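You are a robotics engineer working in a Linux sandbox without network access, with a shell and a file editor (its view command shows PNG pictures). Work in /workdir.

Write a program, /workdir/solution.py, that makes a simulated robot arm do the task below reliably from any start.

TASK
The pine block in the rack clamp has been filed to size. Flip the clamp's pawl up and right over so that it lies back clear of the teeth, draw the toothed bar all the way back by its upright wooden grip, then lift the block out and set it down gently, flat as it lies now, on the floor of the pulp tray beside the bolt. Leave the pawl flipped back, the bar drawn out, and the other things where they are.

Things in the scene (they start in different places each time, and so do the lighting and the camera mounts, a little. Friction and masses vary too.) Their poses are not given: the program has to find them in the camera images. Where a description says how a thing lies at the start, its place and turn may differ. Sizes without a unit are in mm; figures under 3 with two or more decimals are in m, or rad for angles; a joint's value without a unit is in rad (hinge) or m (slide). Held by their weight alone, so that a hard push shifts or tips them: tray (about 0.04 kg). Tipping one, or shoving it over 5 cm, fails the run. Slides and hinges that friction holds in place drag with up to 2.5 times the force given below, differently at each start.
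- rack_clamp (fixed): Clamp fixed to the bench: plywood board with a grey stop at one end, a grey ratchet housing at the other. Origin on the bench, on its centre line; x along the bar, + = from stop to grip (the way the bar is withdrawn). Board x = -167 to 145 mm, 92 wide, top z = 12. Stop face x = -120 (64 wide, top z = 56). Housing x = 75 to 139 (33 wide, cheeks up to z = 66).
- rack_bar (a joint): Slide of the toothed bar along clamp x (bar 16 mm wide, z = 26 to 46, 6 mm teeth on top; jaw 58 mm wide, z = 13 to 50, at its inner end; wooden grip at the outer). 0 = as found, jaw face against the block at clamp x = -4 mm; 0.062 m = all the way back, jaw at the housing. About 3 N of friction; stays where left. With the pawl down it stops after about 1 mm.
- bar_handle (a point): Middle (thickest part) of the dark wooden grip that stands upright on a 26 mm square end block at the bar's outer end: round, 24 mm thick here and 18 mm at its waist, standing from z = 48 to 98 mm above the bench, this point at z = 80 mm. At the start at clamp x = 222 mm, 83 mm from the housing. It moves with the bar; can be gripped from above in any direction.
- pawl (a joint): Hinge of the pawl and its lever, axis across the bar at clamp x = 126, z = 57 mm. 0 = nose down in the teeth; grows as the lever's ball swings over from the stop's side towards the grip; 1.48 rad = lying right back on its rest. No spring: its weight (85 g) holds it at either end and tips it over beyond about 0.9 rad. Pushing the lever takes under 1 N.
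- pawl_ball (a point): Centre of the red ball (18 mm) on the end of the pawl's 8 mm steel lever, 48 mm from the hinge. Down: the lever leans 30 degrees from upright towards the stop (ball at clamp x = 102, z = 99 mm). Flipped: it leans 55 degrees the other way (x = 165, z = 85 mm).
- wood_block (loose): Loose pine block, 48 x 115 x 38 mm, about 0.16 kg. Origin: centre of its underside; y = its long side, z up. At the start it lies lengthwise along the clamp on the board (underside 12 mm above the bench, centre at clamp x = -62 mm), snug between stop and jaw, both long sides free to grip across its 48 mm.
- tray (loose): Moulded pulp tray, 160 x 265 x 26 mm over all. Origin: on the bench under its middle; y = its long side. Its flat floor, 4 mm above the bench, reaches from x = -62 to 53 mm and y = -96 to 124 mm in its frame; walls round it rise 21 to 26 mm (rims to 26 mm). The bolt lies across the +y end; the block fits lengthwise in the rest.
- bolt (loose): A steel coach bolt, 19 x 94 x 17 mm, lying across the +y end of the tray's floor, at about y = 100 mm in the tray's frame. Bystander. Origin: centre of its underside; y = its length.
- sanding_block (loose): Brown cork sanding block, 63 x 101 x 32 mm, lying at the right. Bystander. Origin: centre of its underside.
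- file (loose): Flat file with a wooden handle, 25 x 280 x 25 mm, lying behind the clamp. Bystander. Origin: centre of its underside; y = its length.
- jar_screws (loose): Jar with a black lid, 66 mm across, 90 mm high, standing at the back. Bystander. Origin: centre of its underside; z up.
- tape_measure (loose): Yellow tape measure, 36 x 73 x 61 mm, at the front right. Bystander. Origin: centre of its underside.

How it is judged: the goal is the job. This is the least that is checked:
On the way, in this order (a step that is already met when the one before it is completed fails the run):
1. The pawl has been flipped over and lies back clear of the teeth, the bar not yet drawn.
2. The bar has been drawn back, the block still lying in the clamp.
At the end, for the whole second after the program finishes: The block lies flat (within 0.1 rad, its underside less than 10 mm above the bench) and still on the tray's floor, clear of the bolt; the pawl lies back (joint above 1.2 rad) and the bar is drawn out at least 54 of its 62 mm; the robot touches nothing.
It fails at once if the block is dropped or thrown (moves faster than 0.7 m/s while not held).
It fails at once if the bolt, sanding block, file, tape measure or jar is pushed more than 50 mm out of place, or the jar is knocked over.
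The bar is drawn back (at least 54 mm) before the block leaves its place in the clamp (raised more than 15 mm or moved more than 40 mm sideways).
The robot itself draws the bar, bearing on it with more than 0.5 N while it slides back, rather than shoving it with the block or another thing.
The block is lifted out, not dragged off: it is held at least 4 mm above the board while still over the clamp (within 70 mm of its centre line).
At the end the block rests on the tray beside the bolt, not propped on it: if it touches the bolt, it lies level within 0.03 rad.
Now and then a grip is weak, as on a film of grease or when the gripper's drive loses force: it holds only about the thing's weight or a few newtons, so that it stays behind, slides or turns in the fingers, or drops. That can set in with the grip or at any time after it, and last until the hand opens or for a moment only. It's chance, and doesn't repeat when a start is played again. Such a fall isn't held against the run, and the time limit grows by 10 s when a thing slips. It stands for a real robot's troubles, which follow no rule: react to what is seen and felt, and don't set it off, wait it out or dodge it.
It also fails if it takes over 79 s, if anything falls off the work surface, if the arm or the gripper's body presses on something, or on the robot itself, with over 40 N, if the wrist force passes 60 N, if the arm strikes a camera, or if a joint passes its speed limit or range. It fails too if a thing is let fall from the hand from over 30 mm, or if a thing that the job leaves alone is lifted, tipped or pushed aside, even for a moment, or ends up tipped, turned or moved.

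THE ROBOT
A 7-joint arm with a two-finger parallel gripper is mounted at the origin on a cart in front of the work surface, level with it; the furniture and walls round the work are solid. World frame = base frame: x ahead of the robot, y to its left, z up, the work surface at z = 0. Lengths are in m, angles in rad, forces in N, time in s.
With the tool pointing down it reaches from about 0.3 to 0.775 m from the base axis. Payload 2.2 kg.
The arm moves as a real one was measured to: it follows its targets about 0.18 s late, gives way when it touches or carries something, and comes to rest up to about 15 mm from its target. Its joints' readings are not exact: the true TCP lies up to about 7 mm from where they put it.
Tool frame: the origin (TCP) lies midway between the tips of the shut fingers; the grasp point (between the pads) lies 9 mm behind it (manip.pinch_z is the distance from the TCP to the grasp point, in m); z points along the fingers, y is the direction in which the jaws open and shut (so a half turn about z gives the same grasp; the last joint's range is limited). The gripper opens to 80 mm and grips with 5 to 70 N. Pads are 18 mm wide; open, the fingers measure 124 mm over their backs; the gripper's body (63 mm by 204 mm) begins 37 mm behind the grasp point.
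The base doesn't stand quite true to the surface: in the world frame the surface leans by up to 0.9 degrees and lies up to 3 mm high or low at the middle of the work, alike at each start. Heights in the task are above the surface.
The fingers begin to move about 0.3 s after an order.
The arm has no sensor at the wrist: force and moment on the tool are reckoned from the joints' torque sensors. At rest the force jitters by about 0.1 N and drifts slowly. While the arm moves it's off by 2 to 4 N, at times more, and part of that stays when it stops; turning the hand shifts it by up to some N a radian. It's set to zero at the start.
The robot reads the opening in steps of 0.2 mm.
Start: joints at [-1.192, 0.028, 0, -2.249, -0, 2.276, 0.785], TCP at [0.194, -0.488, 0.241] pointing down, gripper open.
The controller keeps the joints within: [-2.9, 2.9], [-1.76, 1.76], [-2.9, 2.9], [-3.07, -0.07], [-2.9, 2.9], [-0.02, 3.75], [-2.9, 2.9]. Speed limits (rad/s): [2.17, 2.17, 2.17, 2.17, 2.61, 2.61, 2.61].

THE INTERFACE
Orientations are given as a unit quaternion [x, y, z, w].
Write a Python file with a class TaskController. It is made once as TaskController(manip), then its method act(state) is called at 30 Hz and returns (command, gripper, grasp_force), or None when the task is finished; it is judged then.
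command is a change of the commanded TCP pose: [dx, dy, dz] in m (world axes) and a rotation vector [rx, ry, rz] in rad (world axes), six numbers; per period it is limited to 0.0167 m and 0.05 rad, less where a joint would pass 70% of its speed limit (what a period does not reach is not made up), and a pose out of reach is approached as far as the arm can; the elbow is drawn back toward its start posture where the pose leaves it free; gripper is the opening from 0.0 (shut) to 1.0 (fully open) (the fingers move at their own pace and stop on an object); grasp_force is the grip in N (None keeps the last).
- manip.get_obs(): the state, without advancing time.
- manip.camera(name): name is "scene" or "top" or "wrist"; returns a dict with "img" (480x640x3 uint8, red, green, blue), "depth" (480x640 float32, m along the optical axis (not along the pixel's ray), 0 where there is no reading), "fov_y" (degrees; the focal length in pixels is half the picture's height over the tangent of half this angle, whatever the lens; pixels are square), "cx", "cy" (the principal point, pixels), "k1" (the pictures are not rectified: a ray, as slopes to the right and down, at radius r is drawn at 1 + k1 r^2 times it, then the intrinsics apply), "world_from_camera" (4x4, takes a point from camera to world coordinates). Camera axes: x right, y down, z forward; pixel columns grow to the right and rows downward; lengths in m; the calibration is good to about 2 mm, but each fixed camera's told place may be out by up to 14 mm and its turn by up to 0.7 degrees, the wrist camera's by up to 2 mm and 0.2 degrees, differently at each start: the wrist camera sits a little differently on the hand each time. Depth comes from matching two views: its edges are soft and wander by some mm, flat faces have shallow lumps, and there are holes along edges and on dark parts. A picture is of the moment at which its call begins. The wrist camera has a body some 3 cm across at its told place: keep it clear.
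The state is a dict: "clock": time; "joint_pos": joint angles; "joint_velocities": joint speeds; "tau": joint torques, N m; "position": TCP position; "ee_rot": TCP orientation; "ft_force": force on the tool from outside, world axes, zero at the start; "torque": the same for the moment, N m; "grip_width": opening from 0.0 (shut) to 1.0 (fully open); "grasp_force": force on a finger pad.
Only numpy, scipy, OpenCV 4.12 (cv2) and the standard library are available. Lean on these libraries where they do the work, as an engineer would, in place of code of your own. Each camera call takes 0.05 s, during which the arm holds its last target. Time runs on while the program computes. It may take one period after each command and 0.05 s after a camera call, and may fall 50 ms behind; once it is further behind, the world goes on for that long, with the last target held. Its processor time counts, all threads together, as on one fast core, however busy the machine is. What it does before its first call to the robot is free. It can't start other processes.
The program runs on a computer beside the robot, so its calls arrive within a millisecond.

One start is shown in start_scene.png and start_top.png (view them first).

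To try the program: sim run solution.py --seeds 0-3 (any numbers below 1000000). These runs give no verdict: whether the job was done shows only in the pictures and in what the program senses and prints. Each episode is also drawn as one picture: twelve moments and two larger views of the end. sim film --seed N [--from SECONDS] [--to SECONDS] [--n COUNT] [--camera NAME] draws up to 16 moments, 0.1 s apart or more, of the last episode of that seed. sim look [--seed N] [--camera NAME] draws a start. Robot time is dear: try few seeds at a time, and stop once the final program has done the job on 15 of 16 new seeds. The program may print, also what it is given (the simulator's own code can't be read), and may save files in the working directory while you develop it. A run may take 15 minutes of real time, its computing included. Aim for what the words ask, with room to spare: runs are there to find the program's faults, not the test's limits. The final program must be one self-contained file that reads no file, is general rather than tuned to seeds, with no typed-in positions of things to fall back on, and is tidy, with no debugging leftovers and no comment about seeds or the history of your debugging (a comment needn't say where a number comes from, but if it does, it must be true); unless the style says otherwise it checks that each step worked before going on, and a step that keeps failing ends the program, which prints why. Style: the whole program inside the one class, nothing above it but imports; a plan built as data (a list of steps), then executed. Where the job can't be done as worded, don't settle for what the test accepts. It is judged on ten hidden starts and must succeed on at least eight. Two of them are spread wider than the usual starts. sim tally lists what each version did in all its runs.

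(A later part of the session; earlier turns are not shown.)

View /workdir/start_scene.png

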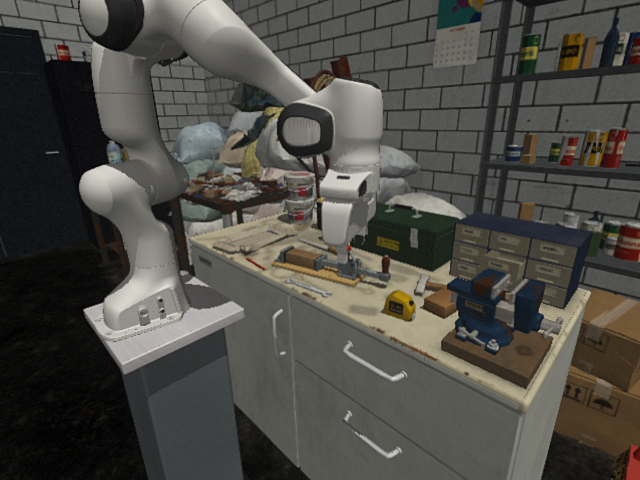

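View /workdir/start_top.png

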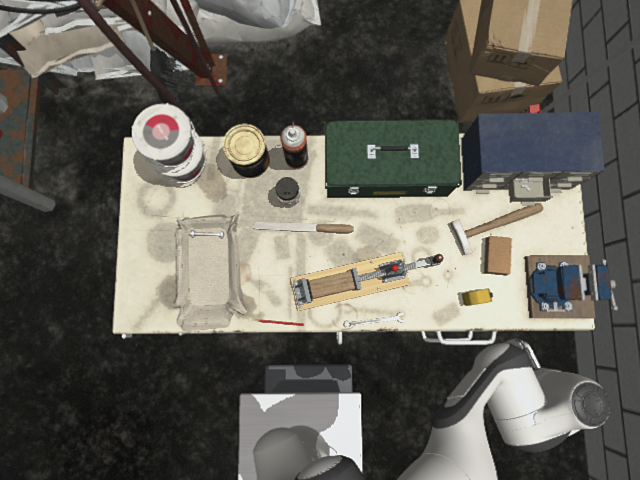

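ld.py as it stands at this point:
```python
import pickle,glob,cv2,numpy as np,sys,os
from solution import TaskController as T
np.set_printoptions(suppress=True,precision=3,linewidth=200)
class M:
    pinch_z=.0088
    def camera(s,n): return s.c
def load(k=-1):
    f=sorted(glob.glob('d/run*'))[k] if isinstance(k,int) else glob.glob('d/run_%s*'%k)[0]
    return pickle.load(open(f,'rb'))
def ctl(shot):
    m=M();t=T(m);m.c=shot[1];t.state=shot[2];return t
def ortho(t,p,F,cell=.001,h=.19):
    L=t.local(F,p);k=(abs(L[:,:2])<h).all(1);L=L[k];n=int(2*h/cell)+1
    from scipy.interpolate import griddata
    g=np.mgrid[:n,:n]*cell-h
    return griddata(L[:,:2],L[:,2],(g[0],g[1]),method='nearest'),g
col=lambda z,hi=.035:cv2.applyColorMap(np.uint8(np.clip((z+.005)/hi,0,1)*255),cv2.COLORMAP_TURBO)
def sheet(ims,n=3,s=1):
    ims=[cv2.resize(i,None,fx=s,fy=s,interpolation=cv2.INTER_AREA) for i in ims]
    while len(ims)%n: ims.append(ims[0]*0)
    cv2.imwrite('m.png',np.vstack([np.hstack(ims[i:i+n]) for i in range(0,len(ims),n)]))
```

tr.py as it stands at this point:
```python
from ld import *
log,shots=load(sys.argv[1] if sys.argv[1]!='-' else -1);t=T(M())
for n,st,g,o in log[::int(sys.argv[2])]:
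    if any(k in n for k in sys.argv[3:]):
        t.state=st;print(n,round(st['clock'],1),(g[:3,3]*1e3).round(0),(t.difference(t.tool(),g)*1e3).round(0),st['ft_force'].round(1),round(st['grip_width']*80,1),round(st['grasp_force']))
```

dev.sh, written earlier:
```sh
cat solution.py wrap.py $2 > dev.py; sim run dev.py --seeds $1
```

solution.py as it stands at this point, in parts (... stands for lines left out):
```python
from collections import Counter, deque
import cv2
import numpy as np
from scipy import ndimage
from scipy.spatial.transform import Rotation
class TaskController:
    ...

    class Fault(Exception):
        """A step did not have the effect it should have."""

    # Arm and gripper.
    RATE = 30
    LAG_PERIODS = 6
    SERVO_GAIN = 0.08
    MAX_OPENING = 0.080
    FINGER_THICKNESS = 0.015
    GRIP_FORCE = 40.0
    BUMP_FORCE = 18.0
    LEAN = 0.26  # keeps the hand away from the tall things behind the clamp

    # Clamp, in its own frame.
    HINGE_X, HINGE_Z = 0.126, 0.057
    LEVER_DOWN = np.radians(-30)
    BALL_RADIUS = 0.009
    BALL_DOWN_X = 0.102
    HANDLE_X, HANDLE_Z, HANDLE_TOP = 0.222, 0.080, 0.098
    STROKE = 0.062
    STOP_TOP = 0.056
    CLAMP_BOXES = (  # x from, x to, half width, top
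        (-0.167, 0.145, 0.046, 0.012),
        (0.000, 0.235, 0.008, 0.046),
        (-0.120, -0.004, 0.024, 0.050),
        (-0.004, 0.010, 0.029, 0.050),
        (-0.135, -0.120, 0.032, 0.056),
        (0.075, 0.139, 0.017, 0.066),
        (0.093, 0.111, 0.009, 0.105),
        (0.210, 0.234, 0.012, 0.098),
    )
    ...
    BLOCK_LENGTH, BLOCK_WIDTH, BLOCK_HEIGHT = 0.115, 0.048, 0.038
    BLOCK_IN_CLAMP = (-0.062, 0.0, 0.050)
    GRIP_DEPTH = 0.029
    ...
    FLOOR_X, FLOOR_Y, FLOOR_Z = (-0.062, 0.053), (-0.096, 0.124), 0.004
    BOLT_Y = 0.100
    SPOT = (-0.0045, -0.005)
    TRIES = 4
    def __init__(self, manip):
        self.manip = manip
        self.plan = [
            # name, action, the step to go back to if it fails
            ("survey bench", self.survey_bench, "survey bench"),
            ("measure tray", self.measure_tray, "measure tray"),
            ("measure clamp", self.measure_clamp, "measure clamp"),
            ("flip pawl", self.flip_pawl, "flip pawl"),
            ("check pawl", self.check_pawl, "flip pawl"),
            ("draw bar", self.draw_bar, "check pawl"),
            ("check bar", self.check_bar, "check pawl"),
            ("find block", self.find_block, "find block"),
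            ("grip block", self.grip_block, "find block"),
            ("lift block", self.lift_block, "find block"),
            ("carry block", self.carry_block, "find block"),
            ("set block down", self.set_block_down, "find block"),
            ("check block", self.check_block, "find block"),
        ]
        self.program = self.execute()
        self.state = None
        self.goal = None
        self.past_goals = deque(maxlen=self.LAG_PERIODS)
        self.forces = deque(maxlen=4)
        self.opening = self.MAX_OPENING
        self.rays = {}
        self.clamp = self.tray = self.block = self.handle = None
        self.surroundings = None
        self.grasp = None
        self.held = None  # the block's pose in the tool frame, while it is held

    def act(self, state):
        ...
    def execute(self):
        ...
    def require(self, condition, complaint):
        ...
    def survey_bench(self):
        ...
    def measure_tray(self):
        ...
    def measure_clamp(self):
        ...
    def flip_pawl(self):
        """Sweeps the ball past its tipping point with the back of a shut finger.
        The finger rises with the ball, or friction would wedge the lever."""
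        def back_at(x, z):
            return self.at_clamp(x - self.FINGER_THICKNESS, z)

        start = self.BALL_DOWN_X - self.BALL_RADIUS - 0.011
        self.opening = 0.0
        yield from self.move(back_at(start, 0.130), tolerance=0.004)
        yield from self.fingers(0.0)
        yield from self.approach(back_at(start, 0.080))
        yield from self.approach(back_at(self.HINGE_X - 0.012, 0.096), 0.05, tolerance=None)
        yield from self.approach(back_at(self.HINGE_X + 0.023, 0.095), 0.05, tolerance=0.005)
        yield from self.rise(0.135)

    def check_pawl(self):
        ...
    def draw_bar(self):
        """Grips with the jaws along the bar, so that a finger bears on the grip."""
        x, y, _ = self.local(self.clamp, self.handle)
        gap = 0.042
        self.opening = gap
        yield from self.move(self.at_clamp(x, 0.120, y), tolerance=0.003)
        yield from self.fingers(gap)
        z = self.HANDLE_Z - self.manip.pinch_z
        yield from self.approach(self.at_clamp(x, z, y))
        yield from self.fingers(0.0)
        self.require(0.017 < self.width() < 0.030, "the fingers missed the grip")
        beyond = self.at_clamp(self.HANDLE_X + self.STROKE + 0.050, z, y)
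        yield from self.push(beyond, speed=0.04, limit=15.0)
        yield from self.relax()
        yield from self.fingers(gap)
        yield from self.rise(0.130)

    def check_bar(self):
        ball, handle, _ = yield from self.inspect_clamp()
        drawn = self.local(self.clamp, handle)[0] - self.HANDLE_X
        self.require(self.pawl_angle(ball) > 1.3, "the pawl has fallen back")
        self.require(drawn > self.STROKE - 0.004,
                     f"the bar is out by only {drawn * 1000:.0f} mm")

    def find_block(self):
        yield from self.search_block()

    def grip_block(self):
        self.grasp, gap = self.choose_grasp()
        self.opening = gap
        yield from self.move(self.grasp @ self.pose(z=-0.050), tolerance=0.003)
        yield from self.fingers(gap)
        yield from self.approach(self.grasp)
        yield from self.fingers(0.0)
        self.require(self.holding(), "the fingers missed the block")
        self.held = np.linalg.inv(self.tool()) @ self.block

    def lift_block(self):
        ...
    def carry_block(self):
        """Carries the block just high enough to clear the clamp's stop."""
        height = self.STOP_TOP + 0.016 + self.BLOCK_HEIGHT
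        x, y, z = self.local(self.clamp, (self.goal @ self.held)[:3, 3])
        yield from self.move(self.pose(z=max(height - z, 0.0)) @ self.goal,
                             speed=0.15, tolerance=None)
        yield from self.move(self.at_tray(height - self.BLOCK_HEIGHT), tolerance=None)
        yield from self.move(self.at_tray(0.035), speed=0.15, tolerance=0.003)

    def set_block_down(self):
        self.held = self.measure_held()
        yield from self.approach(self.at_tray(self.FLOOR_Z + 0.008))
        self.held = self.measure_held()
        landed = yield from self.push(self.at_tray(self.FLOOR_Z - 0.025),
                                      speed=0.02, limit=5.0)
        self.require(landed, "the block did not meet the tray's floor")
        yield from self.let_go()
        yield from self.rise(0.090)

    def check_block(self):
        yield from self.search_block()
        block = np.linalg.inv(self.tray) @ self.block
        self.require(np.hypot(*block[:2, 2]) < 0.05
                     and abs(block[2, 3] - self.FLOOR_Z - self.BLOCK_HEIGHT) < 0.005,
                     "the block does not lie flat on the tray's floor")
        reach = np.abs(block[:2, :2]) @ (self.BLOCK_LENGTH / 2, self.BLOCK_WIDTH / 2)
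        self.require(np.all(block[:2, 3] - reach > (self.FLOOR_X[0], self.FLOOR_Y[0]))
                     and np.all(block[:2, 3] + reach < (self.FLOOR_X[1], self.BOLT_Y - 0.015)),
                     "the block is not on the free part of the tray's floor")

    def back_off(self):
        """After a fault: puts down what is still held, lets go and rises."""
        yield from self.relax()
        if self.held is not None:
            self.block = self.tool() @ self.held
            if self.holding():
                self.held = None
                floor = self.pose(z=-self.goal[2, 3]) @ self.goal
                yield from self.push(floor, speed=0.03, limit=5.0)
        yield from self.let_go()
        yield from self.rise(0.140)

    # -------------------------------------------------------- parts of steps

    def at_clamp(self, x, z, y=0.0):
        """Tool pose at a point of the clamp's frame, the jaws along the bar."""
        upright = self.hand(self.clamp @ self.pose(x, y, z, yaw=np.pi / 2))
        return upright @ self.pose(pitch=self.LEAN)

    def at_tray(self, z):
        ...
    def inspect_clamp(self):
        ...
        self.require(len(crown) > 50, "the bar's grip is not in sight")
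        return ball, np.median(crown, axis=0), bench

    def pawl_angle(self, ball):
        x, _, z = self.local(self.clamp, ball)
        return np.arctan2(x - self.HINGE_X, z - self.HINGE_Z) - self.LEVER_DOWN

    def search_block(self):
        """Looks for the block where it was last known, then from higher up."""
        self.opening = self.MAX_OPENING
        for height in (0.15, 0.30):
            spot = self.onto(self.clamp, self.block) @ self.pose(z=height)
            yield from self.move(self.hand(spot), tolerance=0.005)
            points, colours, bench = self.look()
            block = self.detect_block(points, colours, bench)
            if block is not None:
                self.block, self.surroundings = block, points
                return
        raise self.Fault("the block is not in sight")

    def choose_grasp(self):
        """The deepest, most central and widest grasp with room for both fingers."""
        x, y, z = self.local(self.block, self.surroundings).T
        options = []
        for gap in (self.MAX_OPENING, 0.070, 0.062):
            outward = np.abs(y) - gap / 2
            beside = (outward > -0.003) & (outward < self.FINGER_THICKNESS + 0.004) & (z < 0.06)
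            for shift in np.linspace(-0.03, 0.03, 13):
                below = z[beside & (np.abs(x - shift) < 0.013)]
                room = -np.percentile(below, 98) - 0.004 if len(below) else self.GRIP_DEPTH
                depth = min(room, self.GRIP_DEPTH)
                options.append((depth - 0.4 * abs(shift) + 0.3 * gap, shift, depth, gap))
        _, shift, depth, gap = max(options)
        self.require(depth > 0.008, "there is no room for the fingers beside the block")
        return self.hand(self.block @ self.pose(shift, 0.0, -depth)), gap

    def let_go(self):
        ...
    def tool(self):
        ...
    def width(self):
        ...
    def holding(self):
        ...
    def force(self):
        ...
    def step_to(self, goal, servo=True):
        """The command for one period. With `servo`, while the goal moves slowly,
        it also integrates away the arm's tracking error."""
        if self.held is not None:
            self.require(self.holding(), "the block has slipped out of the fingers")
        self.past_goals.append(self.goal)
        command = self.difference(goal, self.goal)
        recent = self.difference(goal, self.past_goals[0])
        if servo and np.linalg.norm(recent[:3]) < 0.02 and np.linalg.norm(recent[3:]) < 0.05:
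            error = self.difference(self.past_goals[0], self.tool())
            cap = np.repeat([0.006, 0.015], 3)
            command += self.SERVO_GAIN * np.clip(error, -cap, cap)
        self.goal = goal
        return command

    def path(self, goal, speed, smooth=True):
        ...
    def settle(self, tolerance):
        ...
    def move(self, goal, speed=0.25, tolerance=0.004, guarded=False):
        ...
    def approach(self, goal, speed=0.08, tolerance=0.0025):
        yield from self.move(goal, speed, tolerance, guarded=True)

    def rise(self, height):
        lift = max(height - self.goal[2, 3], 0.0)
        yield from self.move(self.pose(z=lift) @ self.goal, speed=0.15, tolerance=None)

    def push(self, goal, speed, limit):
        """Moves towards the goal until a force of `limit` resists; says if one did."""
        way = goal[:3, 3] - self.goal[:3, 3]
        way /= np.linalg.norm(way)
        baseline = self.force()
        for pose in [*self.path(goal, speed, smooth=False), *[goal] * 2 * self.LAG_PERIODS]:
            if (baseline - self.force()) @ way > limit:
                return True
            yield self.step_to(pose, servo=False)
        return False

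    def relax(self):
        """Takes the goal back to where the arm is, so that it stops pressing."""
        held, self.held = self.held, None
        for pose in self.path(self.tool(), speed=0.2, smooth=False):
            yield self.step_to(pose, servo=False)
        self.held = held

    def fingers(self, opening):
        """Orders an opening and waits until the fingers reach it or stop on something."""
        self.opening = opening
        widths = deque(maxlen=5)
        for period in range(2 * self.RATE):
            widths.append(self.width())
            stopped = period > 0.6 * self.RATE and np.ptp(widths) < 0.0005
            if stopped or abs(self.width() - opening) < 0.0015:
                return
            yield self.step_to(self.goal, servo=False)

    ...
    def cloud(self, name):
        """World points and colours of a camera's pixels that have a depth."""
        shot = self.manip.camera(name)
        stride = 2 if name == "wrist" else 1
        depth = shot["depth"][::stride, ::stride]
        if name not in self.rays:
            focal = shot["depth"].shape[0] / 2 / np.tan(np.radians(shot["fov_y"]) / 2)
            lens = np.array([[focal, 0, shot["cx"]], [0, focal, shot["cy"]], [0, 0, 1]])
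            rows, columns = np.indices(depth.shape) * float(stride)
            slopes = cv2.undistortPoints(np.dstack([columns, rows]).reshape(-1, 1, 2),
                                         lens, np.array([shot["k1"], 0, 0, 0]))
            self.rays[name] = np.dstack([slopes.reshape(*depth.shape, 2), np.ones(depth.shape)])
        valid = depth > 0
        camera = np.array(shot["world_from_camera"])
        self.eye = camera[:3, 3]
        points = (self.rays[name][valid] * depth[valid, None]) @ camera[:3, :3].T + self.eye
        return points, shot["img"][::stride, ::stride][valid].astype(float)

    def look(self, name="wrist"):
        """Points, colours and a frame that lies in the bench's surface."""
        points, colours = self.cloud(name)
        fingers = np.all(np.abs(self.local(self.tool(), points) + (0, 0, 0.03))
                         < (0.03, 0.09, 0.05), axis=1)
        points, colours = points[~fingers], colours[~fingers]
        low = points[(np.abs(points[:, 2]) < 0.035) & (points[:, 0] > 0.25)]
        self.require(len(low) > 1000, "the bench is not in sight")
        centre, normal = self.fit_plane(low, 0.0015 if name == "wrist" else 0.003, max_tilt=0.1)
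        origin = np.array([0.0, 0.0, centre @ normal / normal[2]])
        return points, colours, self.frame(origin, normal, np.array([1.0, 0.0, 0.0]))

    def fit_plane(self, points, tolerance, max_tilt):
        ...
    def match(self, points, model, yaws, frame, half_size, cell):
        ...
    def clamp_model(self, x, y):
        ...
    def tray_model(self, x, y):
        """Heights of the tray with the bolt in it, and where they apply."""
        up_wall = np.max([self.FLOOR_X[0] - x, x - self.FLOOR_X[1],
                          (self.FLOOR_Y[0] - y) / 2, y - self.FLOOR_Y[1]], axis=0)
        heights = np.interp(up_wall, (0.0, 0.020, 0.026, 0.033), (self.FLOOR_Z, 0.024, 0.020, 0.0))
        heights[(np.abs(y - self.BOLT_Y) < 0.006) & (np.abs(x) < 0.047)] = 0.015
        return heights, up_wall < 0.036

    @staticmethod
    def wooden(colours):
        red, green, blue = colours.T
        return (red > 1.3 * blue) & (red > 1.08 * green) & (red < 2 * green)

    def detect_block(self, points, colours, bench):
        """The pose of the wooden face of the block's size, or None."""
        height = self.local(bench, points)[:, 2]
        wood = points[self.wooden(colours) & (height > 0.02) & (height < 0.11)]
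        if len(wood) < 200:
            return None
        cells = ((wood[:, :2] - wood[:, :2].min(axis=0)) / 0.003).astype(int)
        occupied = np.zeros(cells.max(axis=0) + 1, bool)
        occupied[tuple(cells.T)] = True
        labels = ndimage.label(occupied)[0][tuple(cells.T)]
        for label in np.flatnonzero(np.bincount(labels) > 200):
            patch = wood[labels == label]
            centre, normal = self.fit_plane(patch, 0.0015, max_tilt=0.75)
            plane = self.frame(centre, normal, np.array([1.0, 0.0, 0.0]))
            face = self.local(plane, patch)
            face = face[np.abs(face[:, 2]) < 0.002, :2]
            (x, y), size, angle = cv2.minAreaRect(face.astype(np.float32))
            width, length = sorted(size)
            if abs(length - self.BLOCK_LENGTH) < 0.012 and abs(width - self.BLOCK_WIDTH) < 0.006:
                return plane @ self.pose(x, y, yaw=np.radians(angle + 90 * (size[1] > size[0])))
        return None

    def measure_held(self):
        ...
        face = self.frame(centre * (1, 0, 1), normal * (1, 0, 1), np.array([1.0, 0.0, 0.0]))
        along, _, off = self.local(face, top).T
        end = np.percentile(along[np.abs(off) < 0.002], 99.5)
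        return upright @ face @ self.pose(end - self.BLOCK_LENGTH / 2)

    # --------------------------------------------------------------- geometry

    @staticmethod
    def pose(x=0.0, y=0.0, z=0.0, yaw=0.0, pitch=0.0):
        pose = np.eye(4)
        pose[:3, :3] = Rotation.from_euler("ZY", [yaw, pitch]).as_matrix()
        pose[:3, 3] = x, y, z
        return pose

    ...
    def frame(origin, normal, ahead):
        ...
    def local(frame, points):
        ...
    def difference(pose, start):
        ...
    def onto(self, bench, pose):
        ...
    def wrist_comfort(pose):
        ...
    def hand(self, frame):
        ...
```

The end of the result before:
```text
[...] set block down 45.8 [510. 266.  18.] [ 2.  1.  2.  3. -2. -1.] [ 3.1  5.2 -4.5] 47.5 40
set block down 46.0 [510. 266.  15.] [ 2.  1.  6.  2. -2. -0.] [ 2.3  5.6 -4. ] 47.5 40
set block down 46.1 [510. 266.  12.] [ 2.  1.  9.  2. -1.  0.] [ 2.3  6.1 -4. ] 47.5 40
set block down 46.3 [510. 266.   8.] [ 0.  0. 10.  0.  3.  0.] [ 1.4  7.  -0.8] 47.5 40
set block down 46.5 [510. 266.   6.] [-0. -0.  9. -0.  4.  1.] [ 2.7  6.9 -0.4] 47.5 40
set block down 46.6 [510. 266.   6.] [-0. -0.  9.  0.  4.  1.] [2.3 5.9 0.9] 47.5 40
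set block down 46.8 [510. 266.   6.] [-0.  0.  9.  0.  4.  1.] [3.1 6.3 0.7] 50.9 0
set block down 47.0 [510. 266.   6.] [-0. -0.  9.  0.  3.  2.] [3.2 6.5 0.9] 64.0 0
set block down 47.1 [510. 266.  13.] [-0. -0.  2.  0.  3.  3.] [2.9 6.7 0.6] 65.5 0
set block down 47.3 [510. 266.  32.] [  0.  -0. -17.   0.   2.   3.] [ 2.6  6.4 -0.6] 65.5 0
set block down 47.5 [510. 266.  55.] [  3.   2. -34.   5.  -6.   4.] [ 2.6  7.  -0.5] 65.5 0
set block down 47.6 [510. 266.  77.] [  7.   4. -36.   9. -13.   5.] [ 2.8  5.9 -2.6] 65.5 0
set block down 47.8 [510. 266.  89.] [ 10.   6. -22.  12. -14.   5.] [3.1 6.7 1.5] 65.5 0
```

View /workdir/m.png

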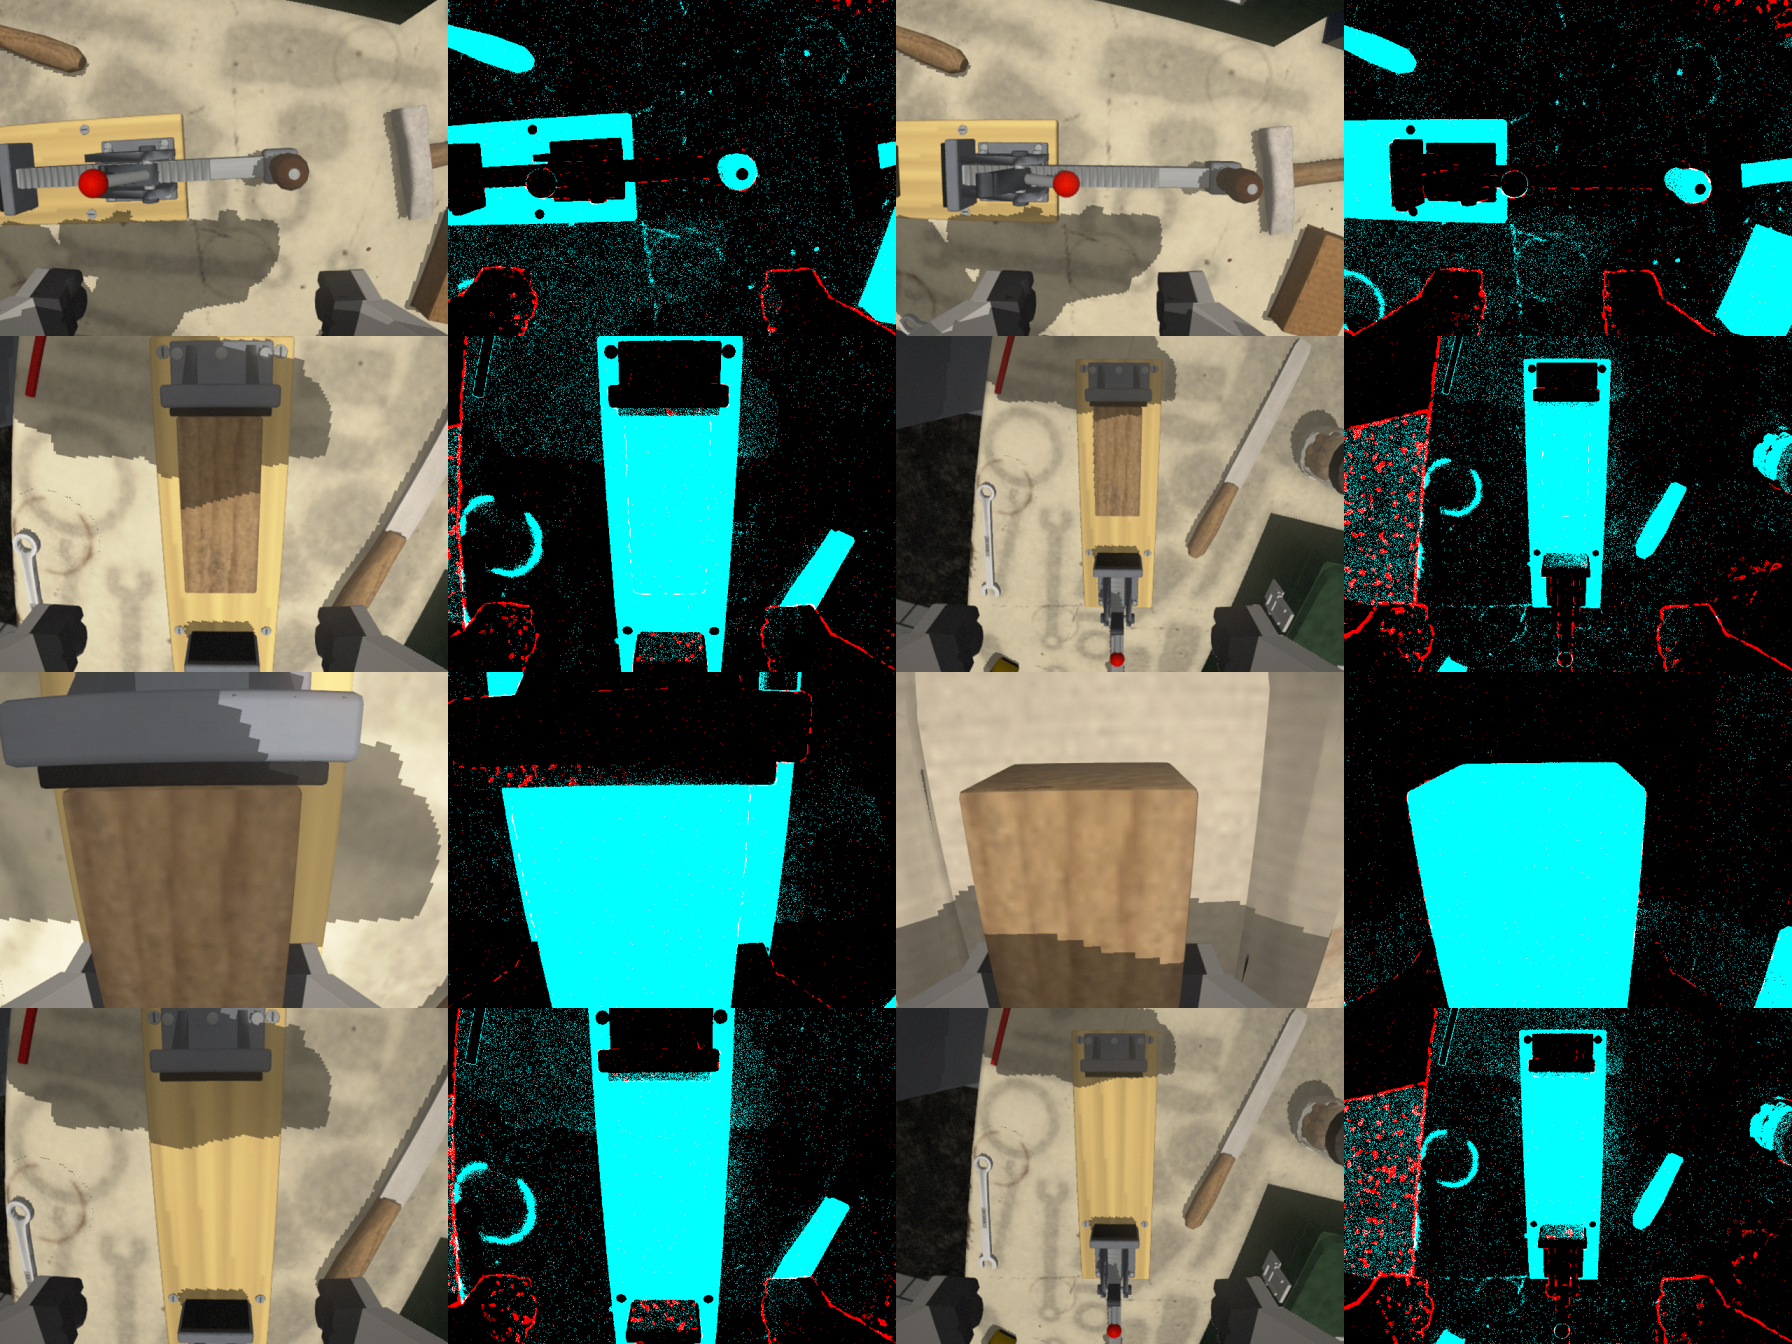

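```bash
cd /workdir; cat > ed.py <<'E'
s=open('solution.py').read()
def rep(a,b):
    global s
    assert s.count(a)==1,(s.count(a),a); s=s.replace(a,b)
def between(a,b,new):
    global s
    i=s.index(a);j=s.index(b,i); s=s[:i]+new+s[j:]
def save(): open('solution.py','w').write(s)
E
python3 - <<'E'
from ed import *
rep("    SERVO_GAIN = 0.08\n","    SERVO_P, SERVO_I = 0.4, 0.11\n")
between("        recent = self.difference","        self.goal = goal\n",'''        recent = self.difference(goal, self.past_goals[0])
        cap = np.repeat([0.008, 0.015], 3)
        error = np.clip(self.difference(self.past_goals[0], self.tool()), -cap, cap)
        if servo and np.linalg.norm(recent[:3]) < 0.02 and np.linalg.norm(recent[3:]) < 0.05:
            command += self.SERVO_P * (error - self.error) + self.SERVO_I * error
        self.error = error
''')
rep("it also integrates away the arm's tracking error","it also corrects the arm's tracking error")
rep("        self.goal = None\n","        self.goal = None\n        self.error = np.zeros(6)\n")
rep("        self.rays = {}\n","        self.rays = {}\n        self.eye = self.bench_colour = None\n")
rep("""        if self.held is not None:
            self.require(self.holding(), "the block has slipped out of the fingers")
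""","""        if self.held is not None:
            self.block = self.tool() @ self.held
            self.require(self.holding(), "the block has slipped out of the fingers")
""")
between("    def back_off","    # -------------------------------------------------------- parts",'''    def back_off(self):
        """After a fault: puts down what is still held, lets go and rises."""
        still_held = self.held is not None and self.holding()
        self.held = None
        yield from self.relax()
        if still_held:
            floor = self.pose(z=-self.goal[2, 3] - 0.03) @ self.goal
            yield from self.push(floor, speed=0.03, limit=5.0)
        yield from self.let_go()
        yield from self.rise(0.140)

''')
between("    def push","    def fingers",'''    def push(self, goal, speed, limit):
        """Moves towards the goal until the hand is brought to a halt by a force
        of `limit`. Says whether that happened."""
        way = goal[:3, 3] - self.goal[:3, 3]
        way /= np.linalg.norm(way)
        baseline = self.force()
        progress = deque(maxlen=5)
        for pose in [*self.path(goal, speed, smooth=False), *[goal] * 2 * self.LAG_PERIODS]:
            progress.append(self.state["position"] @ way)
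            resistance = (baseline - self.force()) @ way
            if resistance > (limit if np.ptp(progress) < 0.0008 else limit + 8.0):
                return True
            yield self.step_to(pose, servo=False)
        return False

    def relax(self):
        """Takes the goal back to where the arm is, so that it stops pressing."""
        for pose in self.path(self.tool(), speed=0.2, smooth=False):
            yield self.step_to(pose, servo=False)

''')
rep("limit=15.0","limit=14.0")
rep("""        yield from self.approach(self.at_tray(self.FLOOR_Z + 0.008))
        self.held = self.measure_held()
        landed = yield from self.push(self.at_tray(self.FLOOR_Z - 0.025),
                                      speed=0.02, limit=5.0)""","""        yield from self.approach(self.at_tray(self.FLOOR_Z + 0.012), tolerance=0.004)
        landed = yield from self.push(self.at_tray(self.FLOOR_Z - 0.030),
                                      speed=0.025, limit=5.0)""")
rep("self.at_tray(0.035), speed=0.15, tolerance=0.003","self.at_tray(0.035), speed=0.15, tolerance=0.006")
rep("self.pose(z=-0.050), tolerance=0.003","self.pose(z=-0.050), tolerance=0.005")
rep("back_at(start, 0.130), tolerance=0.004","back_at(start, 0.130), tolerance=0.006")
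rep("self.at_clamp(x, 0.120, y), tolerance=0.003","self.at_clamp(x, 0.120, y)")
rep("/ 1.1)","/ 1.3)")
rep("""        return points, shot["img"][::stride, ::stride][valid].astype(float)""","""        colours = cv2.blur(shot["img"], (2 * stride - 1,) * 2)[::stride, ::stride]
        return points, colours[valid].astype(float)""")
rep("""        return points, colours, self.frame(origin""","""        on_bench = np.abs((points - centre) @ normal) < 0.002
        self.bench_colour = np.median(colours[on_bench], axis=0)
        return points, colours, self.frame(origin""")
between("    @staticmethod\n    def wooden","    def detect_block",'''    def wooden(self, colours):
        """Which colours are brown, judged against the bench to discount the light."""
        red, green, blue = (colours / self.bench_colour).T
        return ((red > 1.2 * blue) & (red - blue > 0.04)
                & (red > 1.07 * green) & (red < 1.8 * green))

''')
rep("""    def find_block(self):
        yield from self.search_block()

""","")
rep("def search_block","def find_block")
rep("self.search_block()","self.find_block()")
import ed
i=ed.s.index("    def find_block");j=ed.s.index("    def choose_grasp");blk=ed.s[i:j]
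rep(blk,"");rep("    def grip_block",blk+"    def grip_block")
rep("self.grasp, gap =","grasp, gap =");rep("self.grasp @","grasp @");rep("approach(self.grasp)","approach(grasp)");rep("        self.grasp = None\n","")
save()
E
python3 - <<'E'
from ld import *
log,shots=load()
for i in (5,6):
    t=ctl(shots[i]);print(t.detect_block(*t.look()),t.bench_colour)
E
bash dev.sh 2-5
```

```text
[[-0.263 -0.965 -0.019  0.479]
 [ 0.964 -0.264  0.027 -0.051]
 [-0.031 -0.011  0.999  0.056]
 [ 0.     0.     0.     1.   ]] [192. 179. 151.]
[[-0.194 -0.981 -0.019  0.479]
 [ 0.98  -0.195  0.032 -0.057]
 [-0.035 -0.012  0.999  0.056]
 [ 0.     0.     0.     1.   ]] [180. 168. 141.]
seed 2: ran (46.6 s, 0.93 s of it while the program computed)
  peaks (forces smoothed over 0.04 s; joint_speed as a share of its limit): {'wrist_N': 15.75, 'joint_speed': 0.58}
  printed:
    45.2 s: done.
    [0.0 survey bench] match [477.5 -37.5   6.1] yaw -100.0 n [-0.009  0.008] misfit 8.8
     match [542.5 342.5   3.8] yaw -100.0 n [-0.009  0.008] misfit 4.9
     [0.0 measure tray] match [536.9 332.    0.8] yaw -97.0 n [-0.03   0.022] misfit 5.4
     [5.9 measure clamp] ball [110.  -12.7  97.6] a=0.15 handle [228.5 -14.4  97.3]
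     [10.3 flip pawl] [17.3 check pawl] ball [164.8  -1.2  84.7] a=1.47 handle [220.7  -0.8  95.8]
     [18.7 draw bar] [27.0 check bar] ball [164.8  -1.3  84.7] a=1.47 handle [280.6  -1.8  95.8]
     [29.0 find block] block [-63.9   7.1  52.9] yaw 179.5 n [ 0.007 -0.007]
     [32.5 grip block] [36.1 lift block] held [  1.4   0.  -29.1] -0.006 F40
     held [  1.2   0.  -29.1] -0.005 F40
     [37.3 carry block] [41.0 set block down] held [  1.1   0.  -29. ] -0.006 F40
     [44.1 check block] block [-5.2 -0.9 43. ] yaw -90.3 n [0.005 0.003]
    
    d/run_007_1363.pkl
seed 3: ran (44.43 s, 0.87 s of it while the program computed)
  peaks (forces smoothed over 0.04 s; joint_speed as a share of its limit): {'wrist_N': 19.71, 'joint_speed': 0.57}
  printed:
    43.1 s: done.
    [0.0 survey bench] match [507.5 -37.5  11.5] yaw -90.0 n [0.001 0.019] misfit 9.8
     match [507.5 372.4   3.8] yaw -90.0 n [0.001 0.019] misfit 5.5
     [0.0 measure tray] match [521.3 381.1   1.3] yaw -88.5 n [-0.029  0.017] misfit 5.1
     [6.0 measure clamp] ball [94.8  3.1 92.8] a=-0.19 handle [214.1   8.6  90.9]
     [10.5 flip pawl] [16.5 check pawl] ball [164.7   0.   84.9] a=1.47 handle [220.7   0.6  95.7]
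     [17.4 draw bar] [24.5 check bar] ball [164.9  -0.2  84.7] a=1.48 handle [280.5   0.1  95.5]
     [26.5 find block] block [-65.3   4.9  52.8] yaw 179.9 n [ 0.002 -0.009]
     [30.0 grip block] [33.6 lift block] held [  2.2   0.  -28.7] -0.009 F40
     held [  2.2   0.  -28.7] -0.009 F40
     [34.8 carry block] [38.7 set block down] held [  2.1   0.  -28.7] -0.008 F40
     [42.1 check block] block [-6.1 -0.7 42.8] yaw 89.0 n [0.003 0.002]
    
    d/run_004_1364.pkl
seed 4: ran (48.21 s, 0.91 s of it while the program computed)
  peaks (forces smoothed over 0.04 s; joint_speed as a share of its limit): {'wrist_N': 14.09, 'joint_speed': 0.57}
  printed:
    46.9 s: done.
    [0.0 survey bench] match [437.5  52.5  -5.8] yaw -85.0 n [0.001 0.011] misfit 6.9
     match [517.5 397.5  -9.7] yaw -95.0 n [0.001 0.011] misfit 5.3
     [0.0 measure tray] match [535.5 392.1   1.4] yaw -96.5 n [-0.031  0.001] misfit 6.2
     [6.1 measure clamp] ball [112.7  11.9 107.1] a=0.26 handle [230.8  13.4 105.4]
     [10.4 flip pawl] [17.9 check pawl] ball [165.2  -0.6  84.5] a=1.48 handle [221.4   0.2  95.8]
     [19.8 draw bar] [28.0 check bar] ball [165.3  -0.8  84.6] a=1.48 handle [281.   -1.1  95.8]
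     [30.0 find block] block [-64.8   1.2  52.3] yaw 179.9 n [ 0.003 -0.009]
     [33.5 grip block] [37.1 lift block] held [  2.1   0.  -29.6] -0.010 F40
     held [  2.1   0.  -29.6] -0.009 F40
     [38.4 carry block] [42.3 set block down] held [  2.    0.  -29.5] -0.009 F40
     [45.9 check block] block [-6.2 -0.  39.9] yaw -89.7 n [-0.014  0.001]
    
    d/run_006_1366.pkl
seed 5: ran (44.18 s, 0.88 s of it while the program computed)
  peaks (forces smoothed over 0.04 s; joint_speed as a share of its limit): {'wrist_N': 16.77, 'joint_speed': 0.59}
  printed:
    42.8 s: done.
    [0.0 survey bench] match [ 477.5 -107.5   -4.5] yaw -95.0 n [-0.006  0.011] misfit 8.8
     match [497.5 307.5  -9.2] yaw -95.0 n [-0.006  0.011] misfit 5.0
     [0.0 measure tray] match [508.1 303.   -0.2] yaw -96.5 n [-0.029  0.02 ] misfit 5.9
     [5.7 measure clamp] ball [101.2   3.9 108.1] a=0.07 handle [220.2   3.  107.5]
     [10.2 flip pawl] [16.2 check pawl] ball [165.   -0.4  85. ] a=1.47 handle [220.8   0.3  95.9]
     [17.2 draw bar] [24.1 check bar] ball [165.2  -0.8  85.2] a=1.47 handle [280.8  -1.4  95.8]
     [26.2 find block] block [-67.1   4.1  53.1] yaw 178.5 n [ 0.005 -0.01 ]
     [29.7 grip block] [33.2 lift block] held [  1.5   0.  -28.8] -0.009 F40
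     held [  1.3   0.  -28.9] -0.008 F40
     [34.6 carry block] [38.4 set block down] held [  1.2   0.  -28.8] -0.008 F40
     [41.8 check block] block [-5.4 -1.3 42.9] yaw -90.7 n [0.003 0.003]
    
    d/run_005_1365.pkl
seed 2 drawn, picture: /workdir/pics/film_8_2.png
seed 3 drawn, picture: /workdir/pics/film_8_3.png
seed 4 drawn, picture: /workdir/pics/film_8_4.png
seed 5 drawn, picture: /workdir/pics/film_8_5.png
4 run
```

View /workdir/pics/film_8_4.png

```bash
cd /workdir; python3 - <<'E'
from ld import *
ims=[]
for k,idx in(('003',(5,6)),('006',(1,5,9)),('005',(5,))):
  log,shots=load(k)
  for i in idx:
    t=ctl(shots[i]);p,c,b=t.look();B=t.detect_block(p,c,b)
    ims.append(shots[i][1]['img'][...,::-1].copy())
    im=np.zeros((480,640,3),np.uint8)
    if B is not None:
        L=t.local(B,p[t.wooden(c)]);L=L[(abs(L[:,0])<.079)&(abs(L[:,1])<.059)]
        cc=cv2.applyColorMap(np.uint8(np.clip(L[:,2]/.008+.5,0,1)*255)[:,None],cv2.COLORMAP_TURBO)[:,0]
        for (x,y,_),q in zip(L,cc): cv2.circle(im,(int(x*4000+320),int(y*4000+240)),2,q.tolist(),-1)
        cv2.rectangle(im,(90,144),(550,336),(255,255,255))
    ims.append(im)
sheet(ims,4,.7)
for k in('004','005','006','007'):
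    log,shots=load(k)
    L=[l for l in log if l[0]=='draw bar' and l[1]['grasp_force']>30]
    P=np.array([l[1]['position'] for l in L]);d=np.linalg.norm(P-P[0],axis=1);print(k,d.max(),d[-1])
E
python3 tr.py 006 5 flip grip
```

View /workdir/m.png

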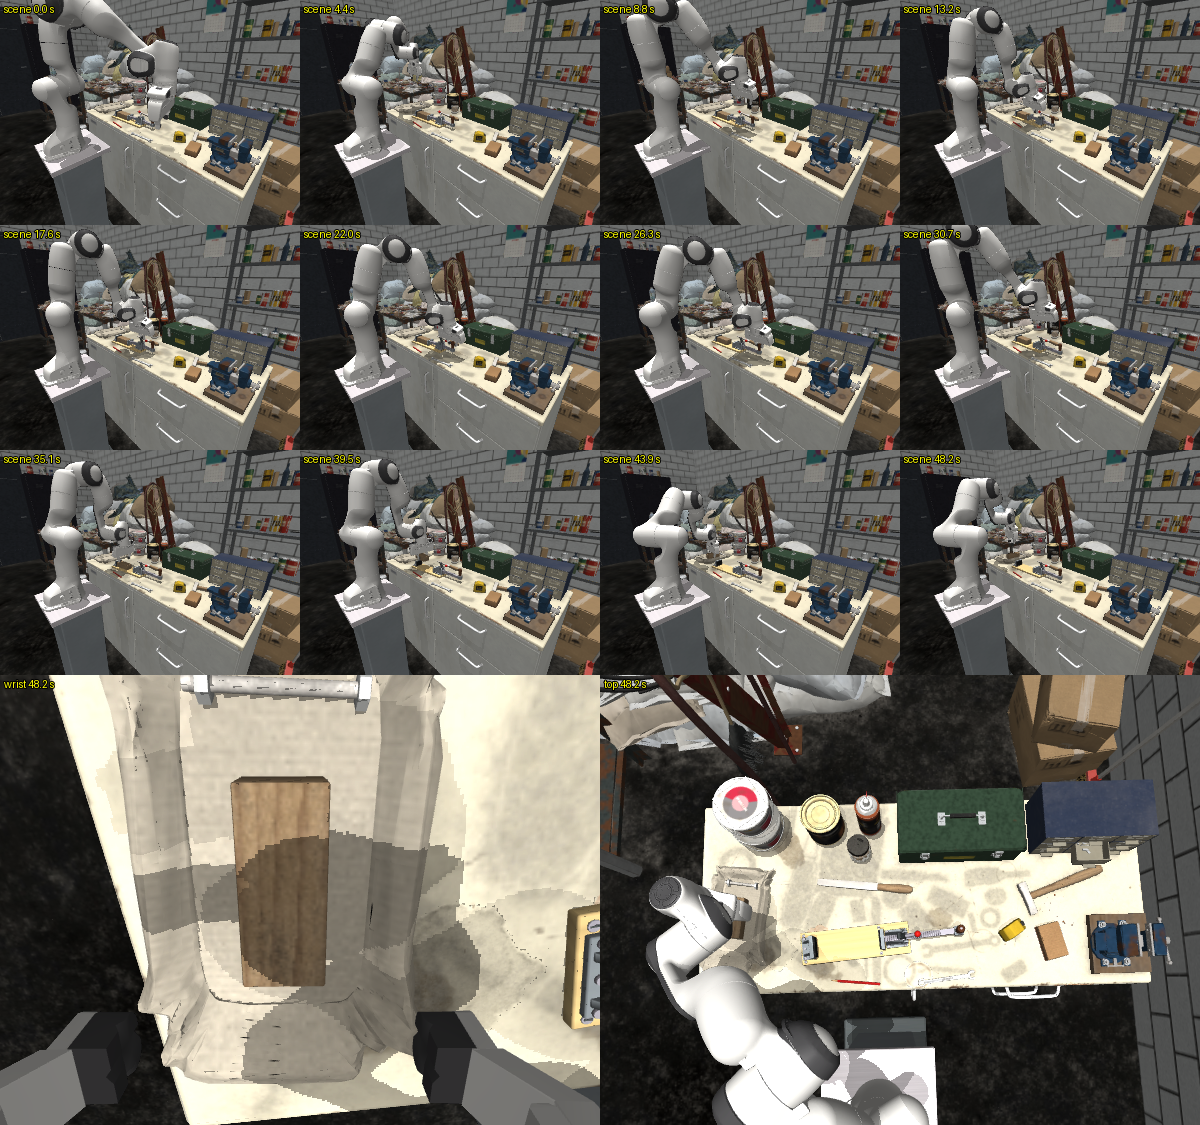

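```text
004 0.06246774547045728 0.061635836789724306
005 0.062069413721255955 0.06139341698996661
006 0.06262459787914139 0.061931832561551124
007 0.06270189302620678 0.06198625894330138
flip pawl 10.6 [ 437. -131.  186.] [ -2. -10.   5.   2.   1.  -1.] [ 5.9 -1.3  0.7] 80.0 0
flip pawl 10.7 [ 442. -103.  172.] [ -6. -32.  17.   4.   0.   3.] [ 4.3 -1.1 -0.9] 80.0 0
flip pawl 10.9 [448. -67. 155.] [-10. -46.  28.   4.  -5.  21.] [5.1 1.4 2.4] 67.7 0
flip pawl 11.1 [453. -37. 140.] [-11. -42.  28.   2.  -8.  32.] [ 5.5 -1.2  0.1] 51.2 0
flip pawl 11.2 [455. -22. 133.] [ -8. -22.  18.   4.  -9.  33.] [5.  0.3 1.7] 34.7 0
flip pawl 11.4 [455. -22. 133.] [-7. -3.  5.  5. -9. 29.] [5.  1.9 1.1] 18.2 0
flip pawl 11.6 [455. -22. 133.] [-7.  1.  1.  2. -6. 21.] [ 5.7 -0.8 -0.4] 2.4 0
flip pawl 11.7 [455. -22. 133.] [-6.  3.  1.  1. -7. 12.] [ 8.1 -0.6  0.2] 0.5 0
flip pawl 11.9 [455. -22. 133.] [ -3.   2.   2.   1. -11.   4.] [ 6.5 -0.8  0.9] 0.5 0
flip pawl 12.1 [455. -22. 133.] [ -1.   1.   1.   0. -10.   1.] [ 6.4 -0.1  0.1] 0.5 0
flip pawl 12.2 [455. -22. 133.] [-0. -0. -0. -1. -7. -0.] [ 6.7  1.5 -0.3] 0.5 0
flip pawl 12.4 [455. -22. 129.] [ 0. -0.  3. -1. -4. -0.] [6.7 1.7 1.5] 0.5 0
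flip pawl 12.6 [455. -22. 120.] [-0. -1. 11. -1. -1. -1.] [6.3 1.  0.9] 0.5 0
flip pawl 12.7 [456. -23. 108.] [-2. -1. 17. -1.  9. -2.] [ 6.8 -0.8  2. ] 0.5 0
flip pawl 12.9 [456. -23.  95.] [-2.  0. 19. -4.  8. -3.] [5.9 1.3 0.3] 0.5 0
flip pawl 13.1 [456. -23.  86.] [ -1.   1.  12.  -0.   5. -10.] [4.1 0.7 1.3] 0.5 0
flip pawl 13.2 [456. -23.  83.] [ -1.   1.   3.   1.   5. -11.] [ 6.2 -1.   1.2] 0.5 0
flip pawl 13.4 [456. -23.  83.] [ 1. -1. -3.  2.  4. -9.] [6.9 0.7 1.7] 0.5 0
flip pawl 13.6 [456. -23.  83.] [ 2. -1. -3.  3.  2. -7.] [5.6 0.1 0.4] 0.5 0
flip pawl 13.7 [456. -23.  83.] [ 2.  0. -3.  3.  1. -5.] [6.2 1.4 0.7] 0.5 0
flip pawl 13.9 [456. -23.  83.] [ 2.  0. -3.  3.  1. -5.] [6.2 1.2 0.5] 0.5 0
flip pawl 14.1 [456. -23.  83.] [ 2.  0. -3.  3.  1. -4.] [6.3 0.9 0.9] 0.5 0
flip pawl 14.2 [456. -23.  83.] [ 2.  0. -3.  2.  1. -4.] [6.8 1.6 0.5] 0.5 0
flip pawl 14.4 [456. -23.  83.] [ 3.  0. -2.  1. -1. -1.] [ 5.8  1.5 -0. ] 0.5 0
flip pawl 14.6 [456. -23.  83.] [ 3. -0. -0.  0. -4.  2.] [6.6 1.1 0.7] 0.5 0
flip pawl 14.7 [456. -23.  83.] [ 3. -0. -0. -1. -4.  4.] [6.6 0.9 0.8] 0.5 0
flip pawl 14.9 [456. -25.  84.] [ 3.  1. -1. -1. -4.  5.] [6.5 0.7 0.8] 0.5 0
flip pawl 15.1 [457. -29.  86.] [ 2.  5. -3. -1. -5.  3.] [ 6.5 -1.6  0.6] 0.5 0
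flip pawl 15.2 [457. -36.  90.] [ 1.  8. -5.  0. -5. -5.] [ 6.3  1.  -0.5] 0.5 0
flip pawl 15.4 [458. -43.  93.] [ 0. 10. -5.  2. -3. -6.] [4.4 0.8 1.1] 0.5 0
flip pawl 15.6 [459. -50.  97.] [-1.  8. -4.  1. -2. -1.] [ 6.6 -0.5 -0. ] 0.5 0
flip pawl 15.7 [459. -54.  99.] [-1.  4. -2. -2. -1.  3.] [6.2 1.  0.7] 0.5 0
flip pawl 15.9 [459. -55. 100.] [-2.  1. -0. -4.  0.  6.] [ 5.5 -0.4  1.4] 0.5 0
flip pawl 16.1 [459. -57. 100.] [-2.  2.  0. -3.  0.  5.] [ 5.5  0.4 -0. ] 0.5 0
flip pawl 16.2 [460. -63. 100.] [-3.  7.  0. -2.  0.  3.] [ 4.   1.2 -0.4] 0.5 0
flip pawl 16.4 [461. -70. 100.] [-4. 10.  0. -2. -0.  1.] [ 5.6 -0.4  0.7] 0.5 0
flip pawl 16.6 [461. -78. 100.] [-5. 10.  1. -4.  0. -1.] [5.6 2.1 0.2] 0.5 0
flip pawl 16.7 [462. -85. 100.] [-4.  8.  3. -4. -0. -1.] [6.2 0.2 0.3] 0.5 0
flip pawl 16.9 [462. -89. 100.] [-3.  4.  5. -5. -1. -1.] [ 3.5 -0.8 -0.7] 0.5 0
flip pawl 17.1 [463. -89. 100.] [-2.  1.  4. -4. -1.  1.] [4.1 0.9 0.7] 0.5 0
flip pawl 17.2 [463. -89. 100.] [-1. -0.  2. -1.  2.  2.] [ 5.7 -1.6  0.9] 0.5 0
flip pawl 17.4 [463. -89. 100.] [-0.  0. -0.  1.  4.  2.] [6.2 0.3 1.1] 0.5 0
flip pawl 17.6 [463. -89. 111.] [  0.   0. -12.   2.   3.   2.] [6.5 0.7 0.9] 0.5 0
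flip pawl 17.7 [463. -89. 131.] [  2.   0. -29.   3.  -0.  -0.] [ 6.3  0.6 -1.5] 0.5 0
grip block 33.7 [443. 107. 130.] [-0. -0. 19. -2.  2.  1.] [7.7 4.1 0.4] 80.0 0
grip block 33.9 [444. 108.  92.] [-2. -1. 50. -6. 11.  7.] [9.9 4.2 0.8] 80.0 0
grip block 34.0 [444. 108.  72.] [-1. -2. 40. -5. 12. 25.] [8.9 3.3 0.1] 80.0 0
grip block 34.2 [444. 108.  72.] [-3. -4.  7. -0. 20. 31.] [ 7.8  4.9 -1.5] 80.0 0
grip block 34.4 [444. 108.  72.] [-2. -2. -5.  1. 17. 27.] [ 9.5  4.5 -1.4] 80.0 0
grip block 34.5 [444. 108.  72.] [ 2.  1. -3.  1.  8. 21.] [ 8.1  3.9 -1.2] 80.0 0
grip block 34.7 [444. 108.  72.] [ 3.  2. -2. -1.  5. 14.] [8.2 4.1 0.4] 80.0 0
grip block 34.9 [444. 108.  72.] [ 4.  0. -2. -2.  3.  7.] [ 8.7  3.6 -1.2] 80.0 0
grip block 35.0 [444. 108.  71.] [ 4.  0.  0. -3.  1.  4.] [ 9.   4.6 -0.9] 80.0 0
grip block 35.2 [444. 108.  64.] [ 4.  1.  8. -4. -0.  4.] [8.7 4.5 0. ] 80.0 0
grip block 35.4 [444. 107.  53.] [ 2.  0. 17. -3. -3.  2.] [9.7 2.6 0.5] 80.0 0
grip block 35.5 [445. 107.  40.] [-2. -0. 24. -1. -5.  0.] [6.4 4.8 1.3] 80.0 0
grip block 35.7 [445. 107.  29.] [-5. -1. 19.  2. -3. -2.] [9.  5.  1.3] 80.0 0
grip block 35.9 [445. 107.  23.] [-8. -1.  8.  3.  2. -2.] [7.4 4.6 0.4] 80.0 0
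grip block 36.0 [445. 107.  22.] [-5. -1. -1.  2.  2. -1.] [ 9.6  5.3 -1.1] 80.0 0
grip block 36.2 [445. 107.  22.] [ 0.  0. -1.  1. -3. -0.] [ 9.9  5.2 -0.7] 80.0 0
grip block 36.4 [445. 107.  22.] [ 2.  1. -1.  1. -5.  1.] [ 9.   5.  -0.1] 80.0 0
grip block 36.5 [445. 107.  22.] [ 2.  0. -1. -0. -5.  1.] [ 8.9  4.7 -0.5] 80.0 0
grip block 36.7 [445. 107.  22.] [ 2.  0. -1. -1. -5.  1.] [ 9.   4.9 -0.4] 74.0 0
grip block 36.9 [445. 107.  22.] [ 2.  0. -1. -2. -6.  2.] [ 9.1  4.8 -0.6] 57.7 0
grip block 37.0 [445. 107.  22.] [ 2.  0. -1. -3. -6.  2.] [ 9.4  4.9 -0.4] 47.5 40
```

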